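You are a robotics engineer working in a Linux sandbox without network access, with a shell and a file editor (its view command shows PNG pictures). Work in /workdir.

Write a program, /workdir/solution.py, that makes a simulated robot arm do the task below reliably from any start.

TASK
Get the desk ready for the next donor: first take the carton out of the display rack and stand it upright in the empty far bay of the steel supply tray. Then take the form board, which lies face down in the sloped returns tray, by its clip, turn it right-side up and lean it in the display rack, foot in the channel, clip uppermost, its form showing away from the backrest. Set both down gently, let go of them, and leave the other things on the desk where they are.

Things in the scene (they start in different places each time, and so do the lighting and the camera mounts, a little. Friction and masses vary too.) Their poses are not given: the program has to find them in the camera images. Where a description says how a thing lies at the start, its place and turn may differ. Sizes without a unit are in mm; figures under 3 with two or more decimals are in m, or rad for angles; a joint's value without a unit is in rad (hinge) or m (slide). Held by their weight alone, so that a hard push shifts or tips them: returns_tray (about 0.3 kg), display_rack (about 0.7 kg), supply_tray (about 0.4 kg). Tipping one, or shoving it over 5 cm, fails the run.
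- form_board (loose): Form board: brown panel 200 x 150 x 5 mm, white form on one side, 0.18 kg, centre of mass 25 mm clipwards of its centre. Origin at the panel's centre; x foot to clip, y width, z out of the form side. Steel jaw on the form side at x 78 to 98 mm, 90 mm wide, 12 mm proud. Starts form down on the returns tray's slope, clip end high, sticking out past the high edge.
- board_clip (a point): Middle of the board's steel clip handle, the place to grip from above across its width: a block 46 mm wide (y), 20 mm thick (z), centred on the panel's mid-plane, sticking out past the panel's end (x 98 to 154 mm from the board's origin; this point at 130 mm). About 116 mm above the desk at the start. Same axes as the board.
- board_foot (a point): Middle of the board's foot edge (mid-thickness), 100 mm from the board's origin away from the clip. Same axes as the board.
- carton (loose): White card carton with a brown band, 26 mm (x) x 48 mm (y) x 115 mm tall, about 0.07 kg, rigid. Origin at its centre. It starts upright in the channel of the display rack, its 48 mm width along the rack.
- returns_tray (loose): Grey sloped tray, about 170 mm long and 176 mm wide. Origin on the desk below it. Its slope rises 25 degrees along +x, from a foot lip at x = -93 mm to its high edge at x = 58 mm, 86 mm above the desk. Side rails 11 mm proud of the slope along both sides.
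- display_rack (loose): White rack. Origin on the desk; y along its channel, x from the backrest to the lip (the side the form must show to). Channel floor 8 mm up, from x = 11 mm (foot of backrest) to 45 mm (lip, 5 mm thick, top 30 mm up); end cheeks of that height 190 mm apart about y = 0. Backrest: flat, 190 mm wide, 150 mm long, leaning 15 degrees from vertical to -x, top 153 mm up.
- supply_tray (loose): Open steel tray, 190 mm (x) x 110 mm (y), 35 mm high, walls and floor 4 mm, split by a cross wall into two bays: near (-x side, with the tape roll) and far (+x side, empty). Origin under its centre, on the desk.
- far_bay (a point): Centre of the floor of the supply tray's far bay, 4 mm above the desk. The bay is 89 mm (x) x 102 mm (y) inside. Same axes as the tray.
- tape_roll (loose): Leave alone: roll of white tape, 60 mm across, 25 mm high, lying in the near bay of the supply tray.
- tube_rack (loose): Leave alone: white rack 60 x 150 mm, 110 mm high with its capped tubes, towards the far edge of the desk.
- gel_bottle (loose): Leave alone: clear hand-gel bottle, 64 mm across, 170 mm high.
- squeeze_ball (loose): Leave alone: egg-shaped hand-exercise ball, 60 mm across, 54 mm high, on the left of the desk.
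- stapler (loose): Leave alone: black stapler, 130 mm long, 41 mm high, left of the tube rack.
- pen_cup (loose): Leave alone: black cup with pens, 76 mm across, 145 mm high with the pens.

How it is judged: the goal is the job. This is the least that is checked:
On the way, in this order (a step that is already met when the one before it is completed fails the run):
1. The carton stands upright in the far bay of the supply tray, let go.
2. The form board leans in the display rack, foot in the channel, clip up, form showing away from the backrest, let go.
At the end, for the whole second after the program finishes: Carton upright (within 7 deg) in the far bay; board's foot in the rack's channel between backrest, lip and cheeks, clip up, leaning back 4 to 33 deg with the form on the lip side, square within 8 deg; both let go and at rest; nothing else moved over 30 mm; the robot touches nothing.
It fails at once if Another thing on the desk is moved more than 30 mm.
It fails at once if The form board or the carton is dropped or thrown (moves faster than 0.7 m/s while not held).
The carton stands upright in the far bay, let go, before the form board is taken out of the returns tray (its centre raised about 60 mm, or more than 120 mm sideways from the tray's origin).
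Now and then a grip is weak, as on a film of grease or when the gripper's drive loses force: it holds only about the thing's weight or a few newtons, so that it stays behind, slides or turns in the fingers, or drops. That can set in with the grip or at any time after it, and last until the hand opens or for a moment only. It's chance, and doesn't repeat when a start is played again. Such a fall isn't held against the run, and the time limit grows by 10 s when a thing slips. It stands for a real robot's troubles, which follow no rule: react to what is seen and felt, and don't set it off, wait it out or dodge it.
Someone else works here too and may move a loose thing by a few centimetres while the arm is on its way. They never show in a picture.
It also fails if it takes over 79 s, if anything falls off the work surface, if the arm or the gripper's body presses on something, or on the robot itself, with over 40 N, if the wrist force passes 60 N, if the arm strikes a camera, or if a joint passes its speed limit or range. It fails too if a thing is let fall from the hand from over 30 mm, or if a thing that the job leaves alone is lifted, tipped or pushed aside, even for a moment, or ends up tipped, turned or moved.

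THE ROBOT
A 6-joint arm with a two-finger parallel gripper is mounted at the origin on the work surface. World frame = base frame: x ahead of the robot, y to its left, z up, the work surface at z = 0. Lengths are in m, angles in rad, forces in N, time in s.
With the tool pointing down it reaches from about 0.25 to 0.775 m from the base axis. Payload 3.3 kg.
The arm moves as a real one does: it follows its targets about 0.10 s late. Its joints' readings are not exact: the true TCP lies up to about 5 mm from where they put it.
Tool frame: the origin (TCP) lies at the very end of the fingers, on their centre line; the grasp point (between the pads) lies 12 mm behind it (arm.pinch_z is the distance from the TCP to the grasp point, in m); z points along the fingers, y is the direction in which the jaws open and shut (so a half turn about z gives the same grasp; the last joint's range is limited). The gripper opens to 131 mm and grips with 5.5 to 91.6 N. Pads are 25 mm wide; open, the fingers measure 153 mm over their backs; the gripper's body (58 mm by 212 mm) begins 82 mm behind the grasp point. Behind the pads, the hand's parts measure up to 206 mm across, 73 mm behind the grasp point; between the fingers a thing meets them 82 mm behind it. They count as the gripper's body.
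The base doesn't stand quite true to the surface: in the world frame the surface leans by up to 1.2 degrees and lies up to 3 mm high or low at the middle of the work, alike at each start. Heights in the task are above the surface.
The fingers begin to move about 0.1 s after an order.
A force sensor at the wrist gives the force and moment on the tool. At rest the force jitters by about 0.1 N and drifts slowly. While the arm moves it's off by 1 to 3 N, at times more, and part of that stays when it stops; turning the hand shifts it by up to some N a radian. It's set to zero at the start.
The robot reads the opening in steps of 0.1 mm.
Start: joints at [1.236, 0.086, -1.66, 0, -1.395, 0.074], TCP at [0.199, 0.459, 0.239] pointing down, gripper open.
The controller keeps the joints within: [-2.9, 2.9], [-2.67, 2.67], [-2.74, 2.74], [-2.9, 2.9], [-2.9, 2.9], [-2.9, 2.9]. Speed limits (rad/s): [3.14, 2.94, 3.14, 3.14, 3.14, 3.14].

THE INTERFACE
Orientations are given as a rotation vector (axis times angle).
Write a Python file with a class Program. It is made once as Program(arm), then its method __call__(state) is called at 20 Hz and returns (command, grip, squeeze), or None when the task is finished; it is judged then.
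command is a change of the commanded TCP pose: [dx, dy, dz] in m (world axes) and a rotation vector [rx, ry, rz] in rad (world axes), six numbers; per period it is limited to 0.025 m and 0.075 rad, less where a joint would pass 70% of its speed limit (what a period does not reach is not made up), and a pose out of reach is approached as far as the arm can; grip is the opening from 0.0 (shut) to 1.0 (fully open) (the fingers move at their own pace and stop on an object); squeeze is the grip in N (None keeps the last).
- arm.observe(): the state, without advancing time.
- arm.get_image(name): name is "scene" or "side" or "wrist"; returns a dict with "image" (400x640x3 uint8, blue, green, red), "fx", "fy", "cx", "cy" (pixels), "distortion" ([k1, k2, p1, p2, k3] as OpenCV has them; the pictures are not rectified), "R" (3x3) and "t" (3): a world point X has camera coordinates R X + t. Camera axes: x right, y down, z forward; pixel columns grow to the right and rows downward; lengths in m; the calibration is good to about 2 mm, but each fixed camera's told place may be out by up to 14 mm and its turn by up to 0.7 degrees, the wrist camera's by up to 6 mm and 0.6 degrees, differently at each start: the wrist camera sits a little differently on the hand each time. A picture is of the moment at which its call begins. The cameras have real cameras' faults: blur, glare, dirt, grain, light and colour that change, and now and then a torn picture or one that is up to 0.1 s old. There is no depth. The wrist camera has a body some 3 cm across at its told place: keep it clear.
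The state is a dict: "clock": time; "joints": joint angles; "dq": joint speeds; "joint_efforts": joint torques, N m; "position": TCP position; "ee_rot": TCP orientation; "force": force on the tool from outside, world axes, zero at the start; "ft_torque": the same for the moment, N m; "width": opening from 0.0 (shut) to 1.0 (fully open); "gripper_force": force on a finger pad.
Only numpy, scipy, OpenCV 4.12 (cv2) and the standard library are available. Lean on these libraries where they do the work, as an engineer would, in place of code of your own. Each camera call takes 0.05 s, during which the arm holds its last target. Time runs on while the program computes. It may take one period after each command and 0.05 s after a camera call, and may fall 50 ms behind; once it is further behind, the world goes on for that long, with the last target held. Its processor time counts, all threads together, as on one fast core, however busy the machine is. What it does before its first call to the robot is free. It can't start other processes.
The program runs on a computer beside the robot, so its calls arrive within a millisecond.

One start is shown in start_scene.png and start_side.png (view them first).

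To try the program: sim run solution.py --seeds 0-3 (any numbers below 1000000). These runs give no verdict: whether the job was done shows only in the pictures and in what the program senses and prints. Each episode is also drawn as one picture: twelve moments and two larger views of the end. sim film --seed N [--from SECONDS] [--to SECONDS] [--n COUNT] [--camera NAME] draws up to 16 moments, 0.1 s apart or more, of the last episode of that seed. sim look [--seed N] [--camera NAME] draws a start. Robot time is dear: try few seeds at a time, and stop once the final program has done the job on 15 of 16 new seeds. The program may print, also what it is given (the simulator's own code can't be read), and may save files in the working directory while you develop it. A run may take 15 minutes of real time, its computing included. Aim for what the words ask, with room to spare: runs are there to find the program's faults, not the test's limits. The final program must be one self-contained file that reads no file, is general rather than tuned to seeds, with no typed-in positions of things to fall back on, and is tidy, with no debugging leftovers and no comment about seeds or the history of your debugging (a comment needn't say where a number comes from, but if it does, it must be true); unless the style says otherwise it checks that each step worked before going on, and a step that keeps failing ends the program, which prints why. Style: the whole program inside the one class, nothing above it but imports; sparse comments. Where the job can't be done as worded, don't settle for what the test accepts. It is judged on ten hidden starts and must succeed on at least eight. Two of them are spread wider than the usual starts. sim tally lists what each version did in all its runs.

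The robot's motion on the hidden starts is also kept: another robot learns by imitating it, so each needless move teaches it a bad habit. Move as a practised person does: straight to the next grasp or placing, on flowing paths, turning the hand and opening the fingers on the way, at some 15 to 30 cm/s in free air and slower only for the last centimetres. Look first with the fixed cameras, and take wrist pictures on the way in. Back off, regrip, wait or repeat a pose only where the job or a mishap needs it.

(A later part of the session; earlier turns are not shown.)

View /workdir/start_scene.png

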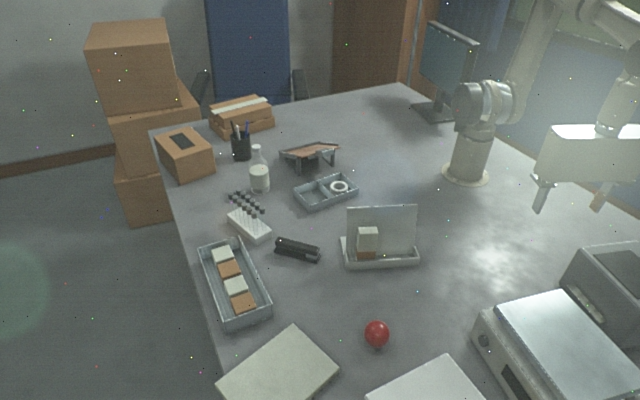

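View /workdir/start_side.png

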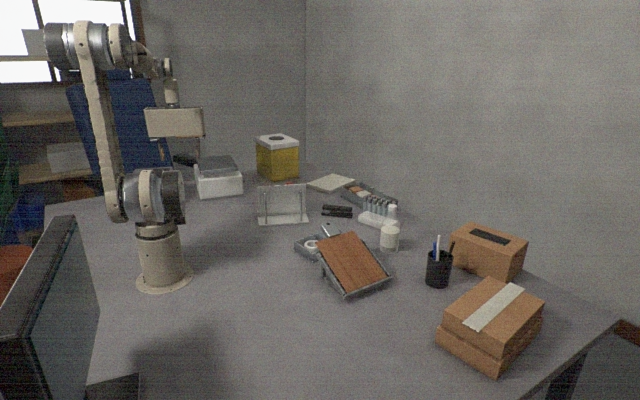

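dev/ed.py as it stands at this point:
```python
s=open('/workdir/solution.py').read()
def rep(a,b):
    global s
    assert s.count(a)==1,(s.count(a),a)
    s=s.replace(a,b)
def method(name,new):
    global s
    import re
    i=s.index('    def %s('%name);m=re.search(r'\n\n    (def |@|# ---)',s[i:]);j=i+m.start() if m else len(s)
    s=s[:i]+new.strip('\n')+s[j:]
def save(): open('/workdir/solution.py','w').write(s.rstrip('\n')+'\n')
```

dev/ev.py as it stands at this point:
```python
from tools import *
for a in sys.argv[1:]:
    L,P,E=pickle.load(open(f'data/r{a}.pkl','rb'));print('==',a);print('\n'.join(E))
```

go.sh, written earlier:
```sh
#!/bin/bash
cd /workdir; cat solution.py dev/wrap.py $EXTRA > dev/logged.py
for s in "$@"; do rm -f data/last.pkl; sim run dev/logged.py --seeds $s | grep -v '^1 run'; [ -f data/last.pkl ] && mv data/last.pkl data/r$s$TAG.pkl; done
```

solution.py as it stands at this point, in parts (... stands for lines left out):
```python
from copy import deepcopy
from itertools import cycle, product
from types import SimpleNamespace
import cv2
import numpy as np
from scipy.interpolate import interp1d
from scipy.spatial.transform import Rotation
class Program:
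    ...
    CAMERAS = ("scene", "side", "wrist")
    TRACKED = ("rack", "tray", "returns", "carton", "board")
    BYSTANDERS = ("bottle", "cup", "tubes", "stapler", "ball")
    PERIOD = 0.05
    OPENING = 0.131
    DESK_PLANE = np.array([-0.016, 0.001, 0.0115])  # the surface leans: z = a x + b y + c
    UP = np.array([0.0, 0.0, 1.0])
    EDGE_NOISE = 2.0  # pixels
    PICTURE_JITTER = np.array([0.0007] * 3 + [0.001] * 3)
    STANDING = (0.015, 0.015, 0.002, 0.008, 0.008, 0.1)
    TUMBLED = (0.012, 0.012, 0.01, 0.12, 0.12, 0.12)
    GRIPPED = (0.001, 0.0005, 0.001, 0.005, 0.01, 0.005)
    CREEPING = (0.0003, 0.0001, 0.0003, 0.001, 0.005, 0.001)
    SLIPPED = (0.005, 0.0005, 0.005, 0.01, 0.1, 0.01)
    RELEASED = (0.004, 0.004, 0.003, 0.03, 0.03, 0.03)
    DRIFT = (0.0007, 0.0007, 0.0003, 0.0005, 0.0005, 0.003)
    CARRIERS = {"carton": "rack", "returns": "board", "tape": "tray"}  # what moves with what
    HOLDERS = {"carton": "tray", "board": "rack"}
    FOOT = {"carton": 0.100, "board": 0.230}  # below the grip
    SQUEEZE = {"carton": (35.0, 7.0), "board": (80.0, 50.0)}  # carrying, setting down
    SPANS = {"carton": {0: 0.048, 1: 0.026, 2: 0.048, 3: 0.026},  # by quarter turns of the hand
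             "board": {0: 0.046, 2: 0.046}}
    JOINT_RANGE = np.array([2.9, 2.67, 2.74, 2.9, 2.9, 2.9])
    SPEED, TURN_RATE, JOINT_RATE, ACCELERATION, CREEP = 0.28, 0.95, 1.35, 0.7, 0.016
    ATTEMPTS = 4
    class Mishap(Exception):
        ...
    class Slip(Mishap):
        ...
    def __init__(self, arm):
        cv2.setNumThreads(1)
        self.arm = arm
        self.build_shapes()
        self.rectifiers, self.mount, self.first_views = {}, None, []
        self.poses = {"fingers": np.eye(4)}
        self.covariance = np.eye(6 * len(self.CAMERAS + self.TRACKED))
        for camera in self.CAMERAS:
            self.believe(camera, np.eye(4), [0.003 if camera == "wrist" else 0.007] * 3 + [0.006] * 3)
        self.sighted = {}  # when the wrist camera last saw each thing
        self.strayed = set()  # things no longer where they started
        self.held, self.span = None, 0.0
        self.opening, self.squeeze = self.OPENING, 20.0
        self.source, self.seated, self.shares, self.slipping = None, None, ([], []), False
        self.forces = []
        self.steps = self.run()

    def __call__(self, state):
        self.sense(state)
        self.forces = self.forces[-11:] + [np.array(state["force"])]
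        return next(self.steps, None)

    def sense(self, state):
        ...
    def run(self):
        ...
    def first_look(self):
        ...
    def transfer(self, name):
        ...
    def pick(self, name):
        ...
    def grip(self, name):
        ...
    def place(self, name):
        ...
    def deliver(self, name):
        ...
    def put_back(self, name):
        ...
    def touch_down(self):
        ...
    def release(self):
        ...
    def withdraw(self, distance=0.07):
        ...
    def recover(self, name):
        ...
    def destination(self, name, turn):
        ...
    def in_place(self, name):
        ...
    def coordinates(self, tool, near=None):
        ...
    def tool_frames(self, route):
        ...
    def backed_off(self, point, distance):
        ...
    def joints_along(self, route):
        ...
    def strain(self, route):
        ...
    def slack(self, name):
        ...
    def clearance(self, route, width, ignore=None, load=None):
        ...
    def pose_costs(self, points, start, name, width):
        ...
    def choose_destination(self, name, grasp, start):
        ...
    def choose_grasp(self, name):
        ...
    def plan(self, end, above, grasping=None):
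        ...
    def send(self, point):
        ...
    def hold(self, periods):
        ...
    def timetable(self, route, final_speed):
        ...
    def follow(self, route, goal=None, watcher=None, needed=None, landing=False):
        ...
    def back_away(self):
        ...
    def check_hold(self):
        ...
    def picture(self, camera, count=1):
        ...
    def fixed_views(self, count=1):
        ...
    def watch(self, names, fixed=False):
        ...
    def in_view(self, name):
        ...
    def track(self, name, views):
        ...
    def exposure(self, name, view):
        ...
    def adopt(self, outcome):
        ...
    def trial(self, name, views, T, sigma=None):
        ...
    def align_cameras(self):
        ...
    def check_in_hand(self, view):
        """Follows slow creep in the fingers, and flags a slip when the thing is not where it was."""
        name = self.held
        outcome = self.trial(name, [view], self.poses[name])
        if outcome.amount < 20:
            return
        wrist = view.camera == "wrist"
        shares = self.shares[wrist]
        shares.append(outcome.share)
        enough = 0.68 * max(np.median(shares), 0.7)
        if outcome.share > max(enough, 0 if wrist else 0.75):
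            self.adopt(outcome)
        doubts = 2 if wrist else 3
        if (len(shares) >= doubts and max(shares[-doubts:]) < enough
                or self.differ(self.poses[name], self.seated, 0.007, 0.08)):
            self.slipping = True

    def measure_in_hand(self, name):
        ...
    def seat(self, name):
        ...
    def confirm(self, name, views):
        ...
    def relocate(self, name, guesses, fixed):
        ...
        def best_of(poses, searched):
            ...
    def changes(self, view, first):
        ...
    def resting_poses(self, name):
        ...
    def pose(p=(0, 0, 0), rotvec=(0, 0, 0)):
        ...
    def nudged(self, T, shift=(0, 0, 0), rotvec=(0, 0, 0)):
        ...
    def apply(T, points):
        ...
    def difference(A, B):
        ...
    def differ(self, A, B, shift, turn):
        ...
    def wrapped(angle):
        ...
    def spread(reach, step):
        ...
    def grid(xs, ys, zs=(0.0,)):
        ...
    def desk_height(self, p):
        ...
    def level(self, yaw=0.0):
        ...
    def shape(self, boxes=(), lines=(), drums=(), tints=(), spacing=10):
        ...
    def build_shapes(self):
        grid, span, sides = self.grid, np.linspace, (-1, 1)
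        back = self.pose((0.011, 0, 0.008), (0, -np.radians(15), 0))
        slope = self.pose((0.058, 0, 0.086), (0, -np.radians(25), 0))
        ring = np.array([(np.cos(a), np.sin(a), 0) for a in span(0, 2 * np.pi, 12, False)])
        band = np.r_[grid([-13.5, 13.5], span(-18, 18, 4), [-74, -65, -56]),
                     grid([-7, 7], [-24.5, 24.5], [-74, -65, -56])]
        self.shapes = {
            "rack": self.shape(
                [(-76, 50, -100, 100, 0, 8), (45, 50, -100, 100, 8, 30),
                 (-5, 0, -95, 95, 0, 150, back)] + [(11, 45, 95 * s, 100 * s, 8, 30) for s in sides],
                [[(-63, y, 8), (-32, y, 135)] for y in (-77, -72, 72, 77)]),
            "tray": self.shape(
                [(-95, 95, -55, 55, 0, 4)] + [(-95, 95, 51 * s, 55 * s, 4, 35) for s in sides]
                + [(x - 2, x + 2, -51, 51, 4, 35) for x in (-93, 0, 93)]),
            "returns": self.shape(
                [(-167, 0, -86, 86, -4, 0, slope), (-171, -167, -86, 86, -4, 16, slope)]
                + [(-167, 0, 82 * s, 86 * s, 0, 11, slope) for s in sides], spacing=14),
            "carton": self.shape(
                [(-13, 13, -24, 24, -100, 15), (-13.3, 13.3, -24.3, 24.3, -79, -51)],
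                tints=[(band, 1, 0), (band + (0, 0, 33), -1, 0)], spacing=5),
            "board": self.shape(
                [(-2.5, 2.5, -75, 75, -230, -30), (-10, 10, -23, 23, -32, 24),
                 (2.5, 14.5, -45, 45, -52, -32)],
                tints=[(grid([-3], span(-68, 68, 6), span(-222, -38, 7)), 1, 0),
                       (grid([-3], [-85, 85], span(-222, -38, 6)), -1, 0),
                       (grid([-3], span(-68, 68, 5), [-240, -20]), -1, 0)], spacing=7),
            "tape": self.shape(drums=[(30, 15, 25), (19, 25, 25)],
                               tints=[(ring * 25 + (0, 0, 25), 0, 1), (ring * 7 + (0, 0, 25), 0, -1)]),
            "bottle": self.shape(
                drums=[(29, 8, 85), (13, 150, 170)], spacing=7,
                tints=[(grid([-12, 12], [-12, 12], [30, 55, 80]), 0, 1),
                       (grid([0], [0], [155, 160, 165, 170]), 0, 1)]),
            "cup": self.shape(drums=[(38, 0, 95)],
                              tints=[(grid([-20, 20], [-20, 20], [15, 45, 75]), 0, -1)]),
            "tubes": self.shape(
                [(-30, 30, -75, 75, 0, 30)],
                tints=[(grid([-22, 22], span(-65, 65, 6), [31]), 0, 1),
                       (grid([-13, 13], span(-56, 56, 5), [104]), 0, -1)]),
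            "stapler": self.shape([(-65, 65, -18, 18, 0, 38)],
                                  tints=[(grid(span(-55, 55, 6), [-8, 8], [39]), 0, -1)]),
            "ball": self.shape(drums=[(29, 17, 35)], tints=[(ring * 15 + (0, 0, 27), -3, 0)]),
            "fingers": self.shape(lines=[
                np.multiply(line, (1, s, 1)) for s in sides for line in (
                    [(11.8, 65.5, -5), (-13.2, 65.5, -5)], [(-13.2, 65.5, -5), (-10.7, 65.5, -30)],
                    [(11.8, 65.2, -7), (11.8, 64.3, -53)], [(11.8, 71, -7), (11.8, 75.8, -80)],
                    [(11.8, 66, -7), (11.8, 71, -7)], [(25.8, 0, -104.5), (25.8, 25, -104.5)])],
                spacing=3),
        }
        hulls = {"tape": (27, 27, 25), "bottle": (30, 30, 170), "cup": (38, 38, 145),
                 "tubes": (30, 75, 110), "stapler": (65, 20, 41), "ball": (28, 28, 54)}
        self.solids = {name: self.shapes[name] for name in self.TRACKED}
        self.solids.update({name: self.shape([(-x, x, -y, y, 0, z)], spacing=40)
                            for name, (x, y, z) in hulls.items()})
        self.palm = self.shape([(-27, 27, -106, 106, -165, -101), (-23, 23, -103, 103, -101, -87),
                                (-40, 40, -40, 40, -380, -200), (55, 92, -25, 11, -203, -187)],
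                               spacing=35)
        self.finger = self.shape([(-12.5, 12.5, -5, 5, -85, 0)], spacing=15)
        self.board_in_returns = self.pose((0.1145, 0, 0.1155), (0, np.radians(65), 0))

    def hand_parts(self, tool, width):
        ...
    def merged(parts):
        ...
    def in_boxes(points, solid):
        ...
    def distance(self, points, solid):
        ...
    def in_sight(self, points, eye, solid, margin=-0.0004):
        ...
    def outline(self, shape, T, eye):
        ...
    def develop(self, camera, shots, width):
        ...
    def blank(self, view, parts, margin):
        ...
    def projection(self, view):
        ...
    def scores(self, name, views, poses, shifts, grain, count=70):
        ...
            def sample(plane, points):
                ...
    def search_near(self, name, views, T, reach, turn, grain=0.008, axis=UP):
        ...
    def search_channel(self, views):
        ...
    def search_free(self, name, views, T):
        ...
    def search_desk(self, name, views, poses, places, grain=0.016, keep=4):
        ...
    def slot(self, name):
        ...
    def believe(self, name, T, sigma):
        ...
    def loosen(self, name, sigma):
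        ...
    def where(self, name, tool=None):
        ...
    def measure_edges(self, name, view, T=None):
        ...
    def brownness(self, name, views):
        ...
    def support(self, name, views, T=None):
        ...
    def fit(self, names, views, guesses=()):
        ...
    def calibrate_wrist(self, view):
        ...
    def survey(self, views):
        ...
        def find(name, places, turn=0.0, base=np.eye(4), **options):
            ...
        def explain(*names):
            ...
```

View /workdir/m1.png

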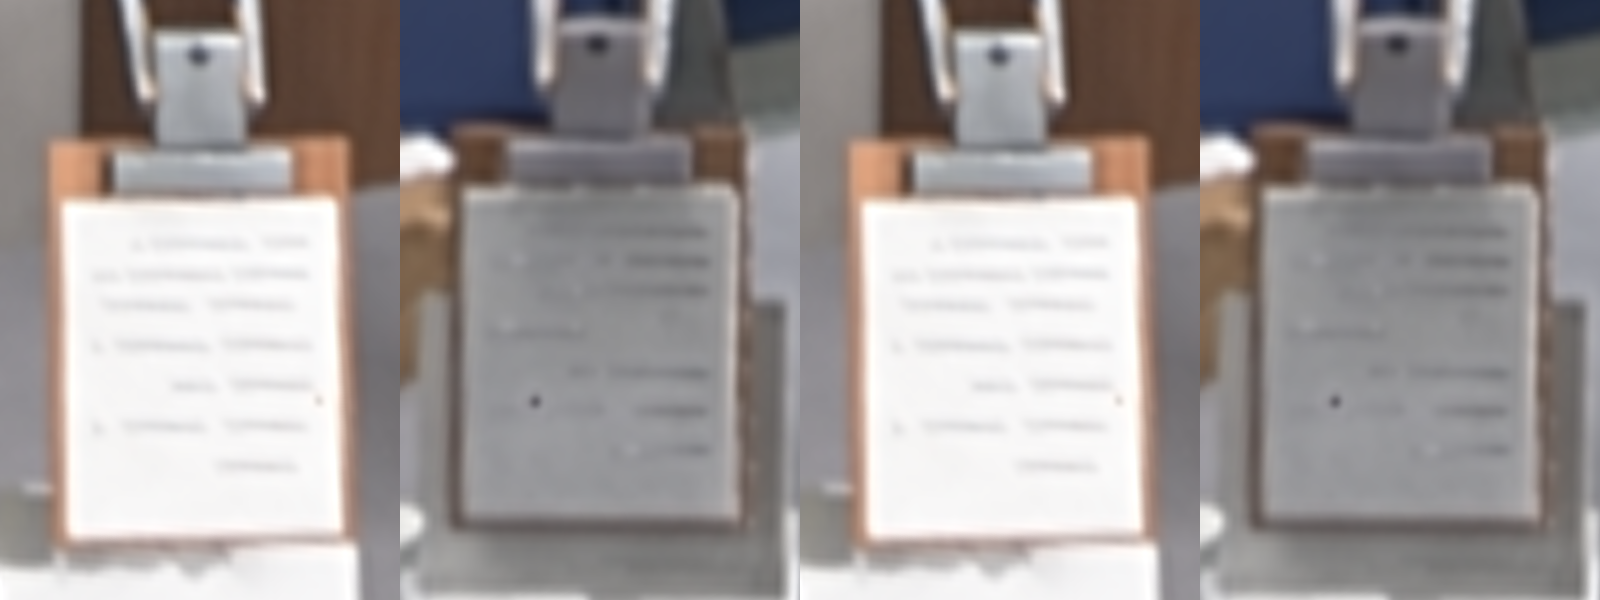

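```bash
cd /workdir/dev; python3 - <<'E'
from ed import *
rep('''(2.5, 14.5, -45, 45, -52, -32)],
                tints=[''','''(2.5, 14.5, -45, 45, -52, -32), (2.5, 2.8, -68.5, 68.5, -226, -59)],
                tints=[(grid([3], [-68, -56, 56, 68], [-38, -45, -52]), 1, 0),
                       (grid([3], span(-58, 58, 4), span(-216, -68, 5)), -1, 0.5),
                       ''')
rep('''        name = self.held
        outcome = self.trial(name, [view], self.poses[name])
        if outcome.amount < 20:
            return
        wrist = view.camera == "wrist"
''','''        name, wrist = self.held, view.camera == "wrist"
        if not wrist:  # the picture may be a little older than the arm's reading
            then, earlier = self.trail[0]
            rate = self.difference(earlier, view.tool) / (self.now - then)
            tools = [self.nudged(view.tool, *(rate * age).reshape(2, 3)) for age in np.arange(9) / 80]
            view.tool = tools[self.scores(name, [view], [self.where(name, tool) for tool in tools],
                                          np.zeros((1, 3)), 0.003).argmax()]
        outcome = self.trial(name, [view], self.poses[name])
        if outcome.amount < 20:
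            return
''')
rep('''        return next(self.steps''','''        self.trail = self.trail[-2:] + [(self.now, self.tool)]
        return next(self.steps''')
rep('self.forces = []\n','self.forces, self.trail = [], []\n')
save()
E
cd ..; dev/go.sh 2 4 5 6; python3 dev/ev.py 2 4 5 6 | grep -v 'wrist -' | grep -v '\[\]$'
```

```text
seed 2: ran (18.12 s, 1.12 s of it while the program computed)
  peaks (forces smoothed over 0.04 s; joint_speed as a share of its limit): {'wrist_N': 11.05, 'joint_speed': 0.39}
  printed:
    Done: the carton stands in the far bay and the board leans in the rack.
seed 2 drawn, picture: /workdir/pics/film_22_2.png
seed 4: ran (17.7 s, 1.05 s of it while the program computed)
  peaks (forces smoothed over 0.04 s; joint_speed as a share of its limit): {'wrist_N': 11.23, 'joint_speed': 0.45}
  printed:
    Done: the carton stands in the far bay and the board leans in the rack.
seed 4 drawn, picture: /workdir/pics/film_23_4.png
seed 5: ran (22.16 s, 1.41 s of it while the program computed)
  peaks (forces smoothed over 0.04 s; joint_speed as a share of its limit): {'wrist_N': 21.97, 'joint_speed': 0.31}
  printed:
    16.5 s: the board met something on the way.
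    Done: the carton stands in the far bay and the board leans in the rack.
seed 5 drawn, picture: /workdir/pics/film_24_5.png
seed 6: ran (17.31 s, 1.01 s of it while the program computed)
  peaks (forces smoothed over 0.04 s; joint_speed as a share of its limit): {'wrist_N': 11.8, 'joint_speed': 0.37}
  printed:
    Done: the carton stands in the far bay and the board leans in the rack.
seed 6 drawn, picture: /workdir/pics/film_25_6.png
== 2
0.15 choose_grasp cpu 0.024  carton(599.7 370.0 111.5|y61.5 t1.0)
0.15 plan cpu 0.004 
0.15 follow ['carton']
2.42   track rack wrist (572.0 337.5 5.8|y60.7 t0.7)
2.67   track rack wrist (572.9 337.6 5.5|y60.9 t0.8)
2.72   track carton wrist (595.5 356.7 111.1|y64.4 t0.4)
2.92   track rack wrist (572.3 337.3 6.1|y60.9 t0.8)
2.97   track carton wrist (595.3 356.7 111.1|y64.2 t0.3)
3.17   track rack wrist (572.5 337.0 5.8|y61.0 t0.8)
3.22   track carton wrist (594.6 357.0 111.7|y64.4 t0.4)
3.42   track rack wrist (572.7 336.8 5.5|y61.0 t0.8)
3.92 follow end [ 0.595  0.357  0.112  1.123 -0.004  0.005] None F [-0.2  0.1  0.3] w 94.0
3.92 grip ['carton']
4.07 align_cameras cpu 0.060 
4.37 grip end [ 0.595  0.357  0.112  1.123 -0.004  0.005] (594.9 357.3 111.6|y64.3 t0.4) F [ 0.4 -0.5  0.4] w 47.7
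4.37 plan cpu 0.052 
4.37 follow ['tray']
4.47   inhand wrist [0.85] [ 0.1 -0.1  0.3] [ 0.  -0.7 -0. ] False gf 35
4.67   inhand wrist [0.87] [ 0.1 -0.2  0.4] [-0.  -0.7 -0. ] False gf 35
4.87   inhand wrist [0.75] [ 0.1 -0.1  0.6] [-0.  -0.9 -0. ] False gf 35
5.07   inhand wrist [0.88] [-0.  -0.1  1. ] [ 0. -1. -0.] False gf 35
5.27   inhand wrist [0.7] [-0.1 -0.1  1.3] [-0.  -1.1 -0. ] False gf 35
5.47   inhand wrist [0.72] [-0.2 -0.   1.5] [-0.  -1.2 -0. ] False gf 35
5.67   inhand wrist [0.81] [-0.2  0.   1.7] [-0. -1. -0.] False gf 35
5.87   inhand wrist [0.69] [-0.5  0.1  1.5] [-0.  -0.5 -0. ] False gf 35
6.07   inhand wrist [0.66] [-0.5  0.   1.4] [ 0.  -0.4  0. ] False gf 35
6.27   inhand wrist [0.73] [-0.7  0.1  1.5] [-0.  -0.4  0.1] False gf 35
6.47   inhand wrist [0.76] [-0.7  0.   1.4] [ 0.  -0.3  0.1] False gf 35
6.67   inhand wrist [0.81] [-0.7 -0.   1.1] [ 0.1 -0.2  0.1] False gf 35
6.87   inhand wrist [0.8] [-0.6 -0.1  1. ] [ 0.1 -0.4  0.1] False gf 35
6.97   track tray wrist (560.2 -95.4 3.3|y-3.6 t0.7)
7.07   inhand wrist [0.83] [-0.4 -0.1  1. ] [ 0.  -0.4  0.1] False gf 35
7.17   track tray wrist (560.4 -96.3 3.6|y-3.1 t0.6)
7.27   inhand wrist [0.85] [-0.3 -0.2  0.8] [ 0.  -0.5  0.1] False gf 35
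7.37   track tray wrist (560.4 -96.1 3.8|y-3.2 t0.5)
7.47   inhand wrist [0.95] [-0.2 -0.2  0.7] [ 0.  -0.5  0.2] False gf 35
7.57   track tray wrist (560.6 -95.2 3.9|y-2.9 t0.4)
7.92 follow end [ 0.608 -0.098  0.112  1.523 -0.009  0.007] (607.6 -98.9 112.3|y86.8 t0.4) F [-0.2 -0.4 -0.8] w 47.9
8.32 touch_down end [ 0.608 -0.098  0.109  1.522 -0.01   0.005] (608.5 -97.7 107.2|y87.0 t0.3) F [-1.2  0.9 11. ] w 47.9
8.52 release end [ 0.608 -0.098  0.109  1.522 -0.01   0.005] None F [ 0.6 -0.3  0.8] w 62.3
8.52 confirm cpu 0.016 True carton(608.4 -97.2 108.6|y86.9 t0.9)
8.52 in_place cpu 0.000 True carton(608.4 -97.2 108.6|y86.9 t0.9)
8.52 choose_grasp cpu 0.032  board(595.9 -169.3 117.0|y81.8 t65.1)
8.52 plan cpu 0.004 
8.52 follow ['board']
9.67   track board wrist (589.7 -182.8 118.4|y81.6 t65.2)
9.87   track board wrist (589.4 -182.9 118.4|y81.5 t65.2)
10.72 follow end [ 0.589 -0.183  0.118  1.427  0.638  0.008] None F [ 0.5  0.5 -0.1] w 92.0
10.72 grip ['board']
10.87 align_cameras cpu 0.056 
11.17 grip end [ 0.589 -0.183  0.118  1.427  0.638  0.008] (589.7 -181.7 118.8|y81.5 t65.2) F [0.4 0.2 0.4] w 45.5
11.17 plan cpu 0.060 
11.27   inhand wrist [0.87] [-0.5  0.  -0.5] [ 0.  -0.3 -0. ] False gf 80
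11.47   inhand scene [] [-0.5  0.  -0.5] [ 0.  -0.3 -0. ] False gf 80
11.67   inhand wrist [0.78] [-0.6  0.1 -0.6] [ 0.  0. -0.] False gf 80
11.87   inhand side [0.95] [-0.5  0.  -1.1] [ 0.  -0.1  0. ] False gf 80
11.97   track rack scene (573.7 337.7 5.1|y61.1 t0.8)
12.07   inhand wrist [0.71] [-0.5  0.1 -1.2] [-0.  0.  0.] False gf 80
12.27   inhand scene [0.61] [-0.5  0.1 -1.2] [-0.  0.  0.] False gf 80
12.37   track rack scene (573.9 337.9 5.0|y61.1 t0.8)
12.47   inhand wrist [0.8] [-0.6  0.1 -1.2] [-0. -0.  0.] False gf 80
12.67   inhand side [0.99] [-0.6  0.1 -1.3] [-0.1 -0.  -0. ] False gf 80
12.77   track rack scene (574.0 338.1 4.9|y61.1 t0.8)
12.87   inhand wrist [0.75] [-0.7  0.1 -1.3] [-0.   0.3 -0.1] False gf 80
13.07   inhand scene [0.87] [-0.6  0.1 -0.7] [ 0.   0.3 -0.1] False gf 80
13.17   track rack scene (574.2 337.9 5.0|y61.0 t0.8)
13.27   inhand wrist [0.81] [-0.7  0.1 -0.8] [ 0.   0.1 -0.1] False gf 80
13.47   inhand side [0.99] [-0.5  0.1 -1.2] [ 0.   0.2 -0.1] False gf 80
13.57   track rack scene (574.3 337.9 4.8|y61.0 t0.7)
13.67   inhand wrist [0.74] [-0.6  0.1 -1.4] [-0.  -0.1 -0.1] False gf 80
13.87   inhand scene [0.96] [-0.8  0.1 -1.2] [-0.  -0.5 -0.1] False gf 80
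13.97   track rack scene (574.4 338.2 4.8|y61.0 t0.7)
14.07   inhand wrist [0.84] [-0.9  0.1 -1.1] [-0.  -0.  -0.1] False gf 80
14.27   inhand side [0.97] [-0.9  0.1 -1.1] [-0.  -0.  -0.1] False gf 80
14.37   track rack scene (574.6 338.5 4.7|y61.0 t0.7)
14.47   inhand wrist [0.82] [-0.9  0.  -1. ] [-0.   0.3 -0.1] False gf 80
14.67   inhand scene [0.99] [-0.8  0.  -1.4] [-0.   0.1 -0.1] False gf 80
15.02 follow end [ 0.555  0.298  0.232  1.046 -0.83   0.022] (555.1 297.3 236.8|y61.0 t19.0) F [-0.4 -0.5 -1.8] w 45.8
15.32 touch_down end [ 0.556  0.298  0.231  1.048 -0.832  0.02 ] (555.3 297.1 231.6|y60.9 t19.1) F [-0.7 -0.5  2. ] w 45.8
15.52 release end [ 0.556  0.298  0.231  1.048 -0.832  0.02 ] None F [-0.1 -0.2  0.5] w 60.1
16.52 follow end [ 0.531  0.253  0.278  1.048 -0.832  0.02 ] None F [ 0.2 -0.5 -0. ] w 76.0
16.62 confirm cpu 0.044 True board(552.4 293.9 229.8|y61.0 t17.7)
16.62 in_place cpu 0.000 True board(552.4 293.9 229.8|y61.0 t17.7)
16.72 confirm cpu 0.028 True carton(608.6 -94.4 107.2|y86.9 t0.9)
16.72 in_place cpu 0.000 True carton(608.6 -94.4 107.2|y86.9 t0.9)
== 4
0.15 choose_grasp cpu 0.032  carton(373.2 340.7 113.6|y63.5 t0.9)
0.15 plan cpu 0.004 
0.15 follow ['carton']
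1.48   track carton wrist (383.2 344.6 113.0|y65.8 t0.5)
1.73   track carton wrist (383.0 344.6 112.7|y65.7 t0.3)
1.98   track carton wrist (382.8 344.7 113.0|y65.8 t0.3)
2.17   track rack wrist (418.7 297.7 4.4|y62.0 t1.0)
2.23   track carton wrist (383.1 344.6 113.5|y65.8 t0.3)
2.42   track rack wrist (419.0 297.8 4.7|y61.9 t1.0)
2.48   track carton wrist (383.5 344.4 113.9|y66.0 t0.2)
2.67   track rack wrist (419.3 297.3 4.7|y61.9 t1.0)
3.08 follow end [0.384 0.344 0.114 1.152 0.003 0.003] None F [ 0.3  0.1 -0. ] w 94.0
3.08 grip ['carton']
3.23 align_cameras cpu 0.065 
3.52 grip end [0.384 0.344 0.114 1.152 0.003 0.003] (384.1 344.2 113.9|y65.9 t0.2) F [ 0.5 -0.1  0.2] w 47.7
3.52 plan cpu 0.059 
3.52 follow ['tray']
3.62   inhand wrist [0.8] [-0.  -0.1  0. ] [ 0.  -0.2  0. ] False gf 35
3.83   inhand wrist [0.95] [-0.  -0.2 -0.1] [ 0.  -0.1  0.1] False gf 35
4.03   inhand wrist [0.85] [-0.  -0.2 -0.2] [ 0.  -0.3  0.1] False gf 35
4.22   inhand wrist [0.75] [ 0.  -0.2 -0.3] [ 0.  -0.5  0.1] False gf 35
4.42   inhand wrist [0.84] [ 0.1 -0.2 -0.3] [ 0.  -0.4  0.2] False gf 35
4.62   inhand wrist [0.76] [ 0.1 -0.2 -0.4] [ 0.  -0.6  0.1] False gf 35
4.83   inhand wrist [0.78] [ 0.1 -0.2 -0.2] [ 0.  -0.5  0.1] False gf 35
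5.03   inhand wrist [0.79] [ 0.1 -0.2 -0.3] [ 0.  -0.6  0.1] False gf 35
5.22   inhand wrist [0.77] [ 0.2 -0.3 -0.2] [ 0.  -0.7  0.1] False gf 35
5.42   inhand wrist [0.71] [ 0.3 -0.3 -0.1] [ 0.  -0.8  0. ] False gf 35
5.62   inhand wrist [0.84] [ 0.3 -0.3 -0.2] [ 0.1 -0.7 -0. ] False gf 35
5.83   inhand wrist [0.88] [ 0.3 -0.3 -0.2] [ 0.1 -0.6 -0. ] False gf 35
6.03   inhand wrist [0.87] [ 0.3 -0.3 -0.1] [ 0.1 -0.5 -0.1] False gf 35
6.12   track tray wrist (596.2 6.7 0.9|y2.7 t1.1)
6.22   inhand wrist [0.93] [ 0.3 -0.2 -0. ] [ 0.1 -0.4 -0.1] False gf 35
6.33   track tray wrist (596.3 6.9 1.0|y2.7 t1.2)
6.42   inhand wrist [0.87] [ 0.3 -0.2 -0. ] [ 0.1 -0.4 -0.1] False gf 35
6.53   track tray wrist (596.2 6.9 0.9|y2.7 t1.3)
6.62   inhand wrist [0.9] [ 0.3 -0.2 -0. ] [ 0.1 -0.4 -0.1] False gf 35
6.72   track tray wrist (596.1 7.1 1.0|y2.8 t1.3)
6.83   inhand wrist [0.87] [ 0.4 -0.2 -0.1] [ 0.1 -0.4 -0.1] False gf 35
6.92   track tray wrist (596.1 7.3 1.2|y2.8 t1.4)
7.33 follow end [0.645 0.011 0.108 1.617 0.007 0.017] (644.7 9.5 109.6|y92.6 t1.3) F [ 1.3  0.  -0.2] w 47.9
7.53 touch_down end [0.645 0.01  0.108 1.616 0.007 0.017] (644.7 10.2 107.7|y92.7 t1.4) F [-2.6 -0.3 10.8] w 47.9
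7.72 release end [0.645 0.01  0.108 1.616 0.007 0.017] None F [ 0.9 -0.   0.4] w 62.3
7.72 confirm cpu 0.016 True carton(644.1 10.1 108.6|y92.3 t1.3)
7.72 in_place cpu 0.000 True carton(644.1 10.1 108.6|y92.3 t1.3)
7.72 choose_grasp cpu 0.032  board(537.9 -264.1 119.0|y50.3 t65.9)
7.72 plan cpu 0.008 
7.72 follow ['board']
9.07   track board wrist (543.4 -255.9 120.3|y50.9 t66.4)
9.28   track board wrist (542.1 -257.8 119.5|y50.6 t66.5)
9.97 follow end [ 0.542 -0.258  0.119  0.887  0.561  0.006] None F [0.3 0.3 0.7] w 92.0
9.97 grip ['board']
10.12 align_cameras cpu 0.062 
10.43 grip end [ 0.542 -0.258  0.119  0.887  0.561  0.006] (541.8 -258.2 118.9|y50.6 t66.6) F [0.1 0.1 0.1] w 45.5
10.43 plan cpu 0.056 
10.53   inhand wrist [0.5] [-0.4 -0.1 -0.2] [-0.  -0.7 -0.1] False gf 80
10.72   inhand scene [] [-0.4 -0.1 -0.2] [-0.  -0.7 -0.1] False gf 80
10.93   inhand wrist [0.57] [-0.7 -0.1 -0.2] [-0.1 -1.1 -0. ] False gf 80
11.12   inhand side [0.98] [-0.7 -0.2 -0.2] [ 0.  -0.9 -0. ] False gf 80
11.22   track rack scene (420.1 298.5 4.2|y62.1 t1.1)
11.32   inhand wrist [0.66] [-0.9 -0.2  0. ] [ 0.  -1.2 -0. ] False gf 80
11.53   inhand scene [0.78] [-0.8 -0.2 -0. ] [ 0.  -0.7 -0.1] False gf 80
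11.62   track rack scene (420.1 298.6 4.2|y62.3 t1.1)
11.72   inhand wrist [0.7] [-0.9 -0.2  0.1] [ 0.  -1.  -0.1] False gf 80
11.93   inhand side [0.96] [-0.9 -0.2  0.1] [ 0.1 -0.9 -0.1] False gf 80
12.03   track rack scene (420.2 298.6 4.2|y62.4 t1.2)
12.12   inhand wrist [0.55] [-1.8 -0.2 -0.1] [ 0.1 -0.1 -0.1] False gf 80
12.32   inhand scene [0.92] [-1.7 -0.2 -0.4] [ 0.1  0.5 -0.1] False gf 80
12.43   track rack scene (420.4 298.6 4.1|y62.6 t1.2)
12.53   inhand wrist [0.55] [-1.7 -0.2 -0.4] [ 0.1  0.5 -0.1] False gf 80
12.72   inhand side [0.98] [-1.5 -0.2 -0.5] [ 0.1  0.5 -0.1] False gf 80
12.82   track rack scene (420.3 298.6 3.9|y62.7 t1.3)
12.93   inhand wrist [0.55] [-1.5 -0.2 -0.5] [ 0.1  0.5 -0.1] False gf 80
13.12   inhand scene [0.93] [-1.3 -0.2 -0.9] [ 0.2  0.7 -0. ] False gf 80
13.22   track rack scene (420.5 299.0 3.6|y62.8 t1.3)
13.32   inhand wrist [0.55] [-1.4 -0.2 -0.9] [ 0.2  0.7 -0. ] False gf 80
13.53   inhand side [0.95] [-1.4 -0.2 -0.9] [0.2 0.7 0. ] False gf 80
13.62   track rack scene (420.4 299.3 3.6|y63.0 t1.3)
13.72   inhand wrist [0.55] [-1.4 -0.2 -0.9] [ 0.2  0.7 -0. ] False gf 80
13.93   inhand scene [0.96] [-1.5 -0.2 -0.8] [0.3 0.6 0.1] False gf 80
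14.03   track rack scene (420.1 298.6 3.7|y63.1 t1.3)
14.43 follow end [ 0.402  0.253  0.233  1.076 -0.934  0.026] (401.8 253.5 234.9|y63.2 t19.7) F [ 0.5 -0.4 -1.9] w 45.8
14.88 touch_down end [ 0.402  0.253  0.229  1.078 -0.936  0.024] (402.2 253.2 227.3|y63.1 t19.8) F [-0.4 -0.7  3. ] w 45.8
15.07 release end [ 0.402  0.253  0.229  1.078 -0.936  0.024] None F [ 0.1 -0.  -0.5] w 60.1
16.07 follow end [ 0.377  0.203  0.271  1.078 -0.936  0.024] None F [-0.2 -0.2 -0.8] w 76.0
16.18 confirm cpu 0.049 True board(398.5 248.2 225.0|y61.5 t18.0)
16.18 in_place cpu 0.000 True board(398.5 248.2 225.0|y61.5 t18.0)
16.27 confirm cpu 0.030 True carton(643.0 10.4 107.2|y92.2 t1.4)
16.27 in_place cpu 0.000 True carton(643.0 10.4 107.2|y92.2 t1.4)
== 5
0.15 choose_grasp cpu 0.036  carton(553.5 -259.4 110.8|y59.1 t0.9)
0.15 plan cpu 0.004 
0.15 follow ['carton']
4.42   track rack wrist (572.8 -318.3 4.8|y61.0 t0.8)
4.47   track carton wrist (549.7 -270.7 113.2|y59.9 t1.0)
4.67   track rack wrist (572.9 -318.2 5.5|y60.9 t0.8)
4.72   track carton wrist (549.7 -271.1 112.4|y60.1 t1.1)
4.92   track rack wrist (572.9 -318.3 6.0|y60.9 t0.8)
4.97   track carton wrist (549.7 -271.2 112.3|y60.0 t1.0)
5.47 follow end [ 5.500e-01 -2.710e-01  1.120e-01  1.047e+00  1.000e-03  1.800e-02] None F [ 0.6 -0.2 -0.6] w 94.0
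5.47 grip ['carton']
5.62 align_cameras cpu 0.067 
5.92 grip end [ 5.500e-01 -2.710e-01  1.120e-01  1.047e+00  1.000e-03  1.800e-02] (549.9 -271.0 112.1|y60.0 t1.0) F [ 0.9 -0.6  0.3] w 47.7
5.92 plan cpu 0.008 
5.92 follow ['tray']
6.03   inhand wrist [0.65] [-0.   0.   0.1] [ 0.   0.1 -0. ] False gf 35
6.22   inhand wrist [0.74] [-0.1 -0.   0.2] [ 0.  -0.6  0. ] False gf 35
6.42   inhand wrist [0.83] [-0.2 -0.   0.2] [ 0.  -1.1 -0. ] False gf 35
6.62   inhand wrist [0.82] [-0.1 -0.   0.1] [ 0.  -1.3 -0. ] False gf 35
6.83   inhand wrist [0.99] [-0.1  0.  -0. ] [ 0. -1. -0.] False gf 35
7.03   inhand wrist [0.98] [-0.1  0.  -0. ] [ 0.  -0.9 -0. ] False gf 35
7.22   inhand wrist [1.] [-0.1  0.   0. ] [-0.  -0.9 -0.1] False gf 35
7.33   track tray wrist (554.3 95.1 4.7|y0.3 t0.7)
7.42   inhand wrist [0.97] [-0.1  0.   0. ] [-0.  -0.9 -0.1] False gf 35
7.53   track tray wrist (554.2 95.4 4.1|y0.2 t1.0)
7.62   inhand wrist [0.97] [-0.1 -0.  -0. ] [-0.  -0.9 -0.1] False gf 35
7.83   inhand wrist [0.99] [-0.1 -0.  -0. ] [-0.  -0.9 -0.1] False gf 35
7.92   track tray wrist (554.1 94.7 3.7|y0.2 t1.0)
8.28 follow end [ 0.602  0.094  0.111  1.573 -0.028  0.013] (601.9 94.8 112.4|y90.3 t1.0) F [ 0.   0.1 -1. ] w 48.0
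8.68 touch_down end [ 0.602  0.094  0.107  1.573 -0.029  0.012] (602.8 94.1 106.5|y90.2 t0.9) F [1.2 0.5 8.1] w 47.9
8.88 release end [ 0.602  0.094  0.107  1.573 -0.029  0.012] None F [ 0.4 -0.   1.2] w 62.4
8.88 confirm cpu 0.016 True carton(602.7 97.2 106.8|y90.3 t1.3)
8.88 in_place cpu 0.000 True carton(602.7 97.2 106.8|y90.3 t1.3)
8.88 choose_grasp cpu 0.043  board(396.9 435.4 122.5|y83.3 t65.1)
8.88 plan cpu 0.004 
8.88 follow ['board']
10.32   track board wrist (399.0 421.8 122.2|y83.6 t65.5)
10.53   track board wrist (398.9 421.1 121.8|y83.6 t65.5)
11.57 follow end [0.399 0.421 0.122 1.473 0.543 0.024] None F [ 0.3  0.4 -0.4] w 92.0
11.57 grip ['board']
11.72 align_cameras cpu 0.063 
12.03 grip end [0.399 0.421 0.122 1.473 0.543 0.024] (399.1 421.0 121.9|y83.6 t65.5) F [-0.1  0.7 -0.8] w 45.5
12.03 plan cpu 0.019 
12.12   inhand wrist [0.52] [-0.4  0.2 -0.3] [ 0.  -0.1 -0. ] False gf 80
12.32   inhand scene [0.86] [-0.5  0.3 -0.1] [-0.  -0.2 -0. ] False gf 80
12.53   inhand wrist [0.46] [-0.5  0.3 -0.1] [-0.  -0.2 -0. ] False gf 80
12.72   inhand side [0.96] [-0.5  0.2 -0.2] [ 0.  -0.1  0. ] False gf 80
12.82   track rack scene -
12.93   inhand wrist [0.49] [-0.7  0.1 -0.3] [-0.  0. -0.] False gf 80
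13.12   inhand scene [0.79] [-0.6  0.1 -0.2] [ 0.   0.3 -0. ] False gf 80
13.22   track rack scene -
13.32   inhand wrist [0.49] [-0.6  0.1 -0.2] [ 0.   0.3 -0. ] False gf 80
13.53   inhand side [0.98] [-0.7  0.1  0. ] [ 0.   0.4 -0. ] False gf 80
13.62   track rack scene -
13.72   inhand wrist [0.49] [-0.7  0.1  0. ] [ 0.   0.4 -0. ] False gf 80
13.93   inhand scene [0.9] [-0.8  0.2  0.2] [-0.1  0.6 -0. ] False gf 80
14.03   track rack scene -
14.12   inhand wrist [0.49] [-0.8  0.2  0.2] [-0.1  0.6 -0. ] False gf 80
14.32   inhand side [0.97] [-0.7  0.2  0.2] [-0.   0.6  0. ] False gf 80
14.43   track rack scene -
14.53   inhand wrist [0.49] [-0.7  0.2  0.2] [-0.   0.6  0. ] False gf 80
14.72   inhand scene [0.87] [-0.9  0.2  0.8] [0.  0.7 0. ] False gf 80
14.82   track rack scene -
14.93   inhand wrist [0.49] [-0.9  0.2  0.8] [0.  0.7 0. ] False gf 80
15.12   inhand side [0.94] [-0.9  0.2  0.8] [0.  0.7 0. ] False gf 80
15.22   track rack scene (576.2 -271.4 6.4|y64.8 t0.9)
15.32   inhand wrist [0.49] [-0.9  0.2  0.9] [0.  0.7 0. ] False gf 80
15.53   inhand scene [0.91] [-1.2  0.2  1.3] [0.  0.7 0.1] False gf 80
15.62   track rack scene (576.4 -272.8 7.1|y64.6 t1.0)
15.72   inhand wrist [0.49] [-1.2  0.2  1.3] [0.  0.7 0.1] False gf 80
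15.93   inhand side [0.97] [-1.1  0.2  1.3] [0.1 0.7 0. ] False gf 80
16.02   track rack scene (574.5 -284.8 5.9|y62.8 t1.1)
16.12   inhand wrist [0.49] [-1.1  0.2  1.2] [0.  0.7 0. ] False gf 80
16.48 measure_in_hand ['board']
17.52 measure_in_hand end [ 0.564 -0.31   0.272  1.098 -0.868  0.018] (562.3 -314.6 266.1|y63.7 t27.1) F [-0.7 -1.  -1.8] w 45.5
17.52 plan cpu 0.004 
17.81   inhand wrist [0.8] [-0.1 -0.   0. ] [-0.  0. -0.] False gf 80
18.01   inhand scene [0.78] [-0.   0.  -0.2] [ 0.1 -0.   0. ] False gf 80
18.21   inhand wrist [0.73] [-0.1  0.  -0.2] [ 0.  -0.1  0.2] False gf 80
18.41   inhand side [0.89] [ 0.1  0.  -0.7] [-0.1 -0.2  0.1] False gf 80
18.51   track rack scene (572.9 -287.2 6.0|y62.5 t1.1)
18.61   inhand wrist [0.74] [ 0.2  0.  -0.7] [-0.1 -0.2  0.2] False gf 80
18.81   inhand scene [0.75] [ 0.2  0.  -0.7] [-0.1 -0.2  0.2] False gf 80
18.91   track rack scene (572.8 -287.1 6.0|y62.7 t1.2)
19.01   inhand wrist [0.72] [ 0.2  0.  -0.6] [-0.2 -0.3  0.2] False gf 80
19.31 follow end [ 0.559 -0.322  0.241  1.088 -0.721  0.018] (557.2 -326.3 238.2|y62.6 t17.9) F [-0.7 -0.6  4. ] w 45.8
19.36 touch_down end [ 0.56  -0.32   0.243  1.087 -0.714  0.018] (557.0 -327.0 238.0|y62.7 t18.2) F [-1.9 -0.7  5.8] w 45.7
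19.56 release end [ 0.56  -0.32   0.243  1.087 -0.714  0.018] None F [ 0.3 -0.9  0.1] w 60.1
20.56 follow end [ 0.54  -0.361  0.296  1.087 -0.714  0.018] None F [ 0.  -1.1  0.5] w 76.0
20.66 confirm cpu 0.050 True board(554.8 -331.7 235.2|y62.3 t17.1)
20.66 in_place cpu 0.000 True board(554.8 -331.7 235.2|y62.3 t17.1)
20.76 confirm cpu 0.024 True carton(601.3 98.4 108.0|y90.0 t1.5)
20.76 in_place cpu 0.000 True carton(601.3 98.4 108.0|y90.0 t1.5)
== 6
0.15 choose_grasp cpu 0.032  carton(529.2 371.6 110.9|y62.5 t1.0)
0.15 plan cpu 0.004 
0.15 follow ['carton']
2.11   track rack wrist (546.3 325.1 4.7|y66.7 t0.6)
2.16   track carton wrist (526.0 364.4 111.7|y63.0 t0.3)
2.36   track rack wrist (546.2 324.9 4.1|y66.7 t0.7)
2.41   track carton wrist (526.2 364.4 111.9|y63.1 t0.3)
2.61   track rack wrist (546.4 324.3 3.2|y66.5 t0.9)
2.66   track carton wrist (525.8 364.7 113.0|y63.1 t0.4)
2.86   track rack wrist (546.3 324.2 2.6|y66.5 t0.9)
2.91   track carton wrist (525.9 364.7 113.6|y63.2 t0.4)
3.11   track rack wrist (546.7 324.0 2.7|y66.6 t0.9)
3.61 follow end [ 5.260e-01  3.650e-01  1.140e-01  1.104e+00  7.000e-03 -1.000e-03] None F [-0.1 -0.4  0.1] w 94.0
3.61 grip ['carton']
3.76 align_cameras cpu 0.067 
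4.06 grip end [ 5.260e-01  3.650e-01  1.140e-01  1.104e+00  7.000e-03 -1.000e-03] (526.1 364.9 113.7|y63.2 t0.4) F [-0.2 -0.1  0.2] w 47.7
4.06 plan cpu 0.071 
4.06 follow ['tray']
4.16   inhand wrist [0.79] [-0.1 -0.1  0.1] [0. 0. 0.] False gf 35
4.36   inhand wrist [0.94] [-0.1 -0.1  0. ] [0.1 0.1 0. ] False gf 15
4.56   inhand wrist [0.68] [ 0.1 -0.1  0.2] [ 0.1 -0.7 -0. ] False gf 35
4.76   inhand wrist [0.6] [ 0.5 -0.1  0.5] [ 0.1 -1.5  0. ] False gf 35
4.96   inhand wrist [0.7] [ 0.7 -0.1  0.7] [ 0.1 -1.8  0. ] False gf 35
5.16   inhand wrist [0.85] [ 0.7 -0.1  1.2] [ 0.1 -2.   0. ] False gf 35
5.36   inhand wrist [0.9] [ 0.6 -0.1  1.7] [ 0.1 -2.   0. ] False gf 35
5.56   inhand wrist [0.92] [ 0.5 -0.1  2.1] [ 0.1 -2.   0.1] False gf 35
5.76   inhand wrist [0.94] [ 0.5 -0.1  2.4] [ 0.1 -2.1  0.1] False gf 35
5.96   inhand wrist [0.95] [ 0.4 -0.1  2.8] [ 0.1 -2.1  0.1] False gf 35
6.16   inhand wrist [0.92] [ 0.5 -0.1  2.9] [ 0.1 -2.1  0.1] False gf 35
6.36   inhand wrist [0.83] [ 0.5 -0.1  3. ] [ 0.1 -2.   0.1] False gf 35
6.56   inhand wrist [0.85] [ 0.6 -0.2  3.1] [ 0.1 -2.1  0.1] False gf 35
6.66   track tray wrist (484.4 -67.8 3.1|y2.1 t1.1)
6.76   inhand wrist [0.81] [ 0.6 -0.2  3.2] [ 0.1 -2.1  0.2] False gf 35
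6.86   track tray wrist (484.8 -67.8 3.5|y2.0 t1.3)
6.96   inhand wrist [0.79] [ 0.7 -0.2  3.3] [ 0.1 -2.1  0.2] False gf 35
7.06   track tray wrist (485.2 -67.7 3.8|y2.1 t1.4)
7.46 follow end [ 0.534 -0.065  0.114  1.609 -0.022  0.017] (533.4 -65.9 112.0|y91.9 t1.4) F [-3.1  0.  12.8] w 47.9
7.51 touch_down end [ 0.534 -0.067  0.116  1.607 -0.023  0.017] (533.4 -66.1 112.0|y91.9 t1.4) F [-3.1  0.1 11.7] w 47.9
7.71 release end [ 0.534 -0.067  0.116  1.607 -0.023  0.017] None F [0.1 0.4 1. ] w 62.3
7.71 confirm cpu 0.016 True carton(532.5 -66.4 110.2|y91.9 t0.8)
7.71 in_place cpu 0.000 True carton(532.5 -66.4 110.2|y91.9 t0.8)
7.71 choose_grasp cpu 0.032  board(473.4 -185.7 120.4|y84.0 t65.4)
7.71 plan cpu 0.004 
7.71 follow ['board']
8.96   track board wrist (473.5 -189.8 121.0|y84.1 t65.5)
9.16   track board wrist (473.4 -190.2 120.6|y84.1 t65.7)
9.36   track board wrist (473.3 -190.8 120.3|y84.1 t65.8)
9.81 follow end [ 0.473 -0.191  0.12   1.476  0.649  0.014] None F [-0.3 -0.3 -0.1] w 92.0
9.81 grip ['board']
9.96 align_cameras cpu 0.052 
10.26 grip end [ 0.473 -0.191  0.12   1.476  0.649  0.014] (473.5 -190.4 120.5|y84.1 t65.8) F [-0.7  0.2  0. ] w 45.5
10.26 plan cpu 0.070 
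10.36   inhand wrist [0.63] [ 0.6  0.  -0.1] [ 0.1 -0.6 -0. ] False gf 80
10.56   inhand scene [] [ 0.6  0.  -0.1] [ 0.1 -0.6 -0. ] False gf 80
10.76   inhand wrist [0.51] [0.3 0.  0.2] [ 0.  -0.6  0. ] False gf 80
10.96   inhand side [0.98] [ 0.3 -0.   0.1] [ 0.1 -0.4  0.1] False gf 80
11.06   track rack scene (547.8 324.4 3.1|y66.8 t0.8)
11.16   inhand wrist [0.48] [0.3 0.  0.1] [ 0.  -0.8  0.1] False gf 80
11.36   inhand scene [0.91] [0.3 0.1 0. ] [ 0.  -0.5  0. ] False gf 80
11.46   track rack scene (547.8 324.5 3.0|y66.8 t0.8)
11.56   inhand wrist [0.58] [0.2 0.1 0. ] [-0.  -0.7  0. ] False gf 80
11.76   inhand side [0.97] [ 0.3  0.1 -0.1] [-0.  -0.7  0. ] False gf 80
11.86   track rack scene (547.9 324.5 2.9|y66.8 t0.8)
11.96   inhand wrist [0.77] [ 0.2  0.1 -0.2] [-0.1 -1.   0.1] False gf 80
12.16   inhand scene [0.79] [ 0.3  0.1 -0.6] [-0.  -0.4  0.1] False gf 80
12.26   track rack scene (548.0 324.8 2.7|y66.8 t0.8)
12.36   inhand wrist [0.53] [-0.2  0.1 -0.8] [-0.1 -0.2  0.1] False gf 80
12.56   inhand side [0.95] [-0.1  0.1 -0.8] [-0.1 -0.2  0.1] False gf 80
12.66   track rack scene (548.0 324.8 2.6|y66.7 t0.8)
12.76   inhand wrist [0.55] [-0.4  0.1 -1. ] [-0.1 -0.2  0.1] False gf 80
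12.96   inhand scene [0.88] [-0.2  0.1 -1.6] [-0.  -0.1  0.1] False gf 80
13.06   track rack scene (548.3 325.1 2.3|y66.7 t0.8)
13.16   inhand wrist [0.81] [-0.3  0.1 -2. ] [-0.   0.3  0.2] False gf 80
13.36   inhand side [0.87] [-0.4  0.1 -1.9] [-0.   0.2  0.2] False gf 80
13.46   track rack scene (548.5 325.1 2.5|y66.7 t0.7)
13.56   inhand wrist [0.79] [-0.5  0.1 -2.1] [-0.1  0.5  0.1] False gf 80
13.76   inhand scene [0.93] [-0.5  0.1 -2. ] [-0.1  0.4  0.1] False gf 80
14.11 follow end [ 0.533  0.281  0.23   1.153 -0.829  0.017] (532.5 280.9 234.0|y66.8 t19.2) F [-0.9  0.  -1.2] w 45.8
14.56 touch_down end [ 0.533  0.282  0.226  1.155 -0.83   0.016] (532.6 280.6 226.1|y66.7 t19.3) F [-0.8 -0.8  3.8] w 45.7
14.76 release end [ 0.533  0.282  0.226  1.155 -0.83   0.016] None F [-0.3  0.1  1.3] w 60.1
15.76 follow end [ 0.513  0.234  0.273  1.155 -0.83   0.016] None F [-0.2  0.2  0.5] w 76.0
15.86 confirm cpu 0.052 True board(532.4 281.8 227.3|y66.7 t18.3)
15.86 in_place cpu 0.000 True board(532.4 281.8 227.3|y66.7 t18.3)
15.96 confirm cpu 0.032 True carton(532.7 -65.6 109.7|y91.9 t0.9)
15.96 in_place cpu 0.000 True carton(532.7 -65.6 109.7|y91.9 t0.9)
```

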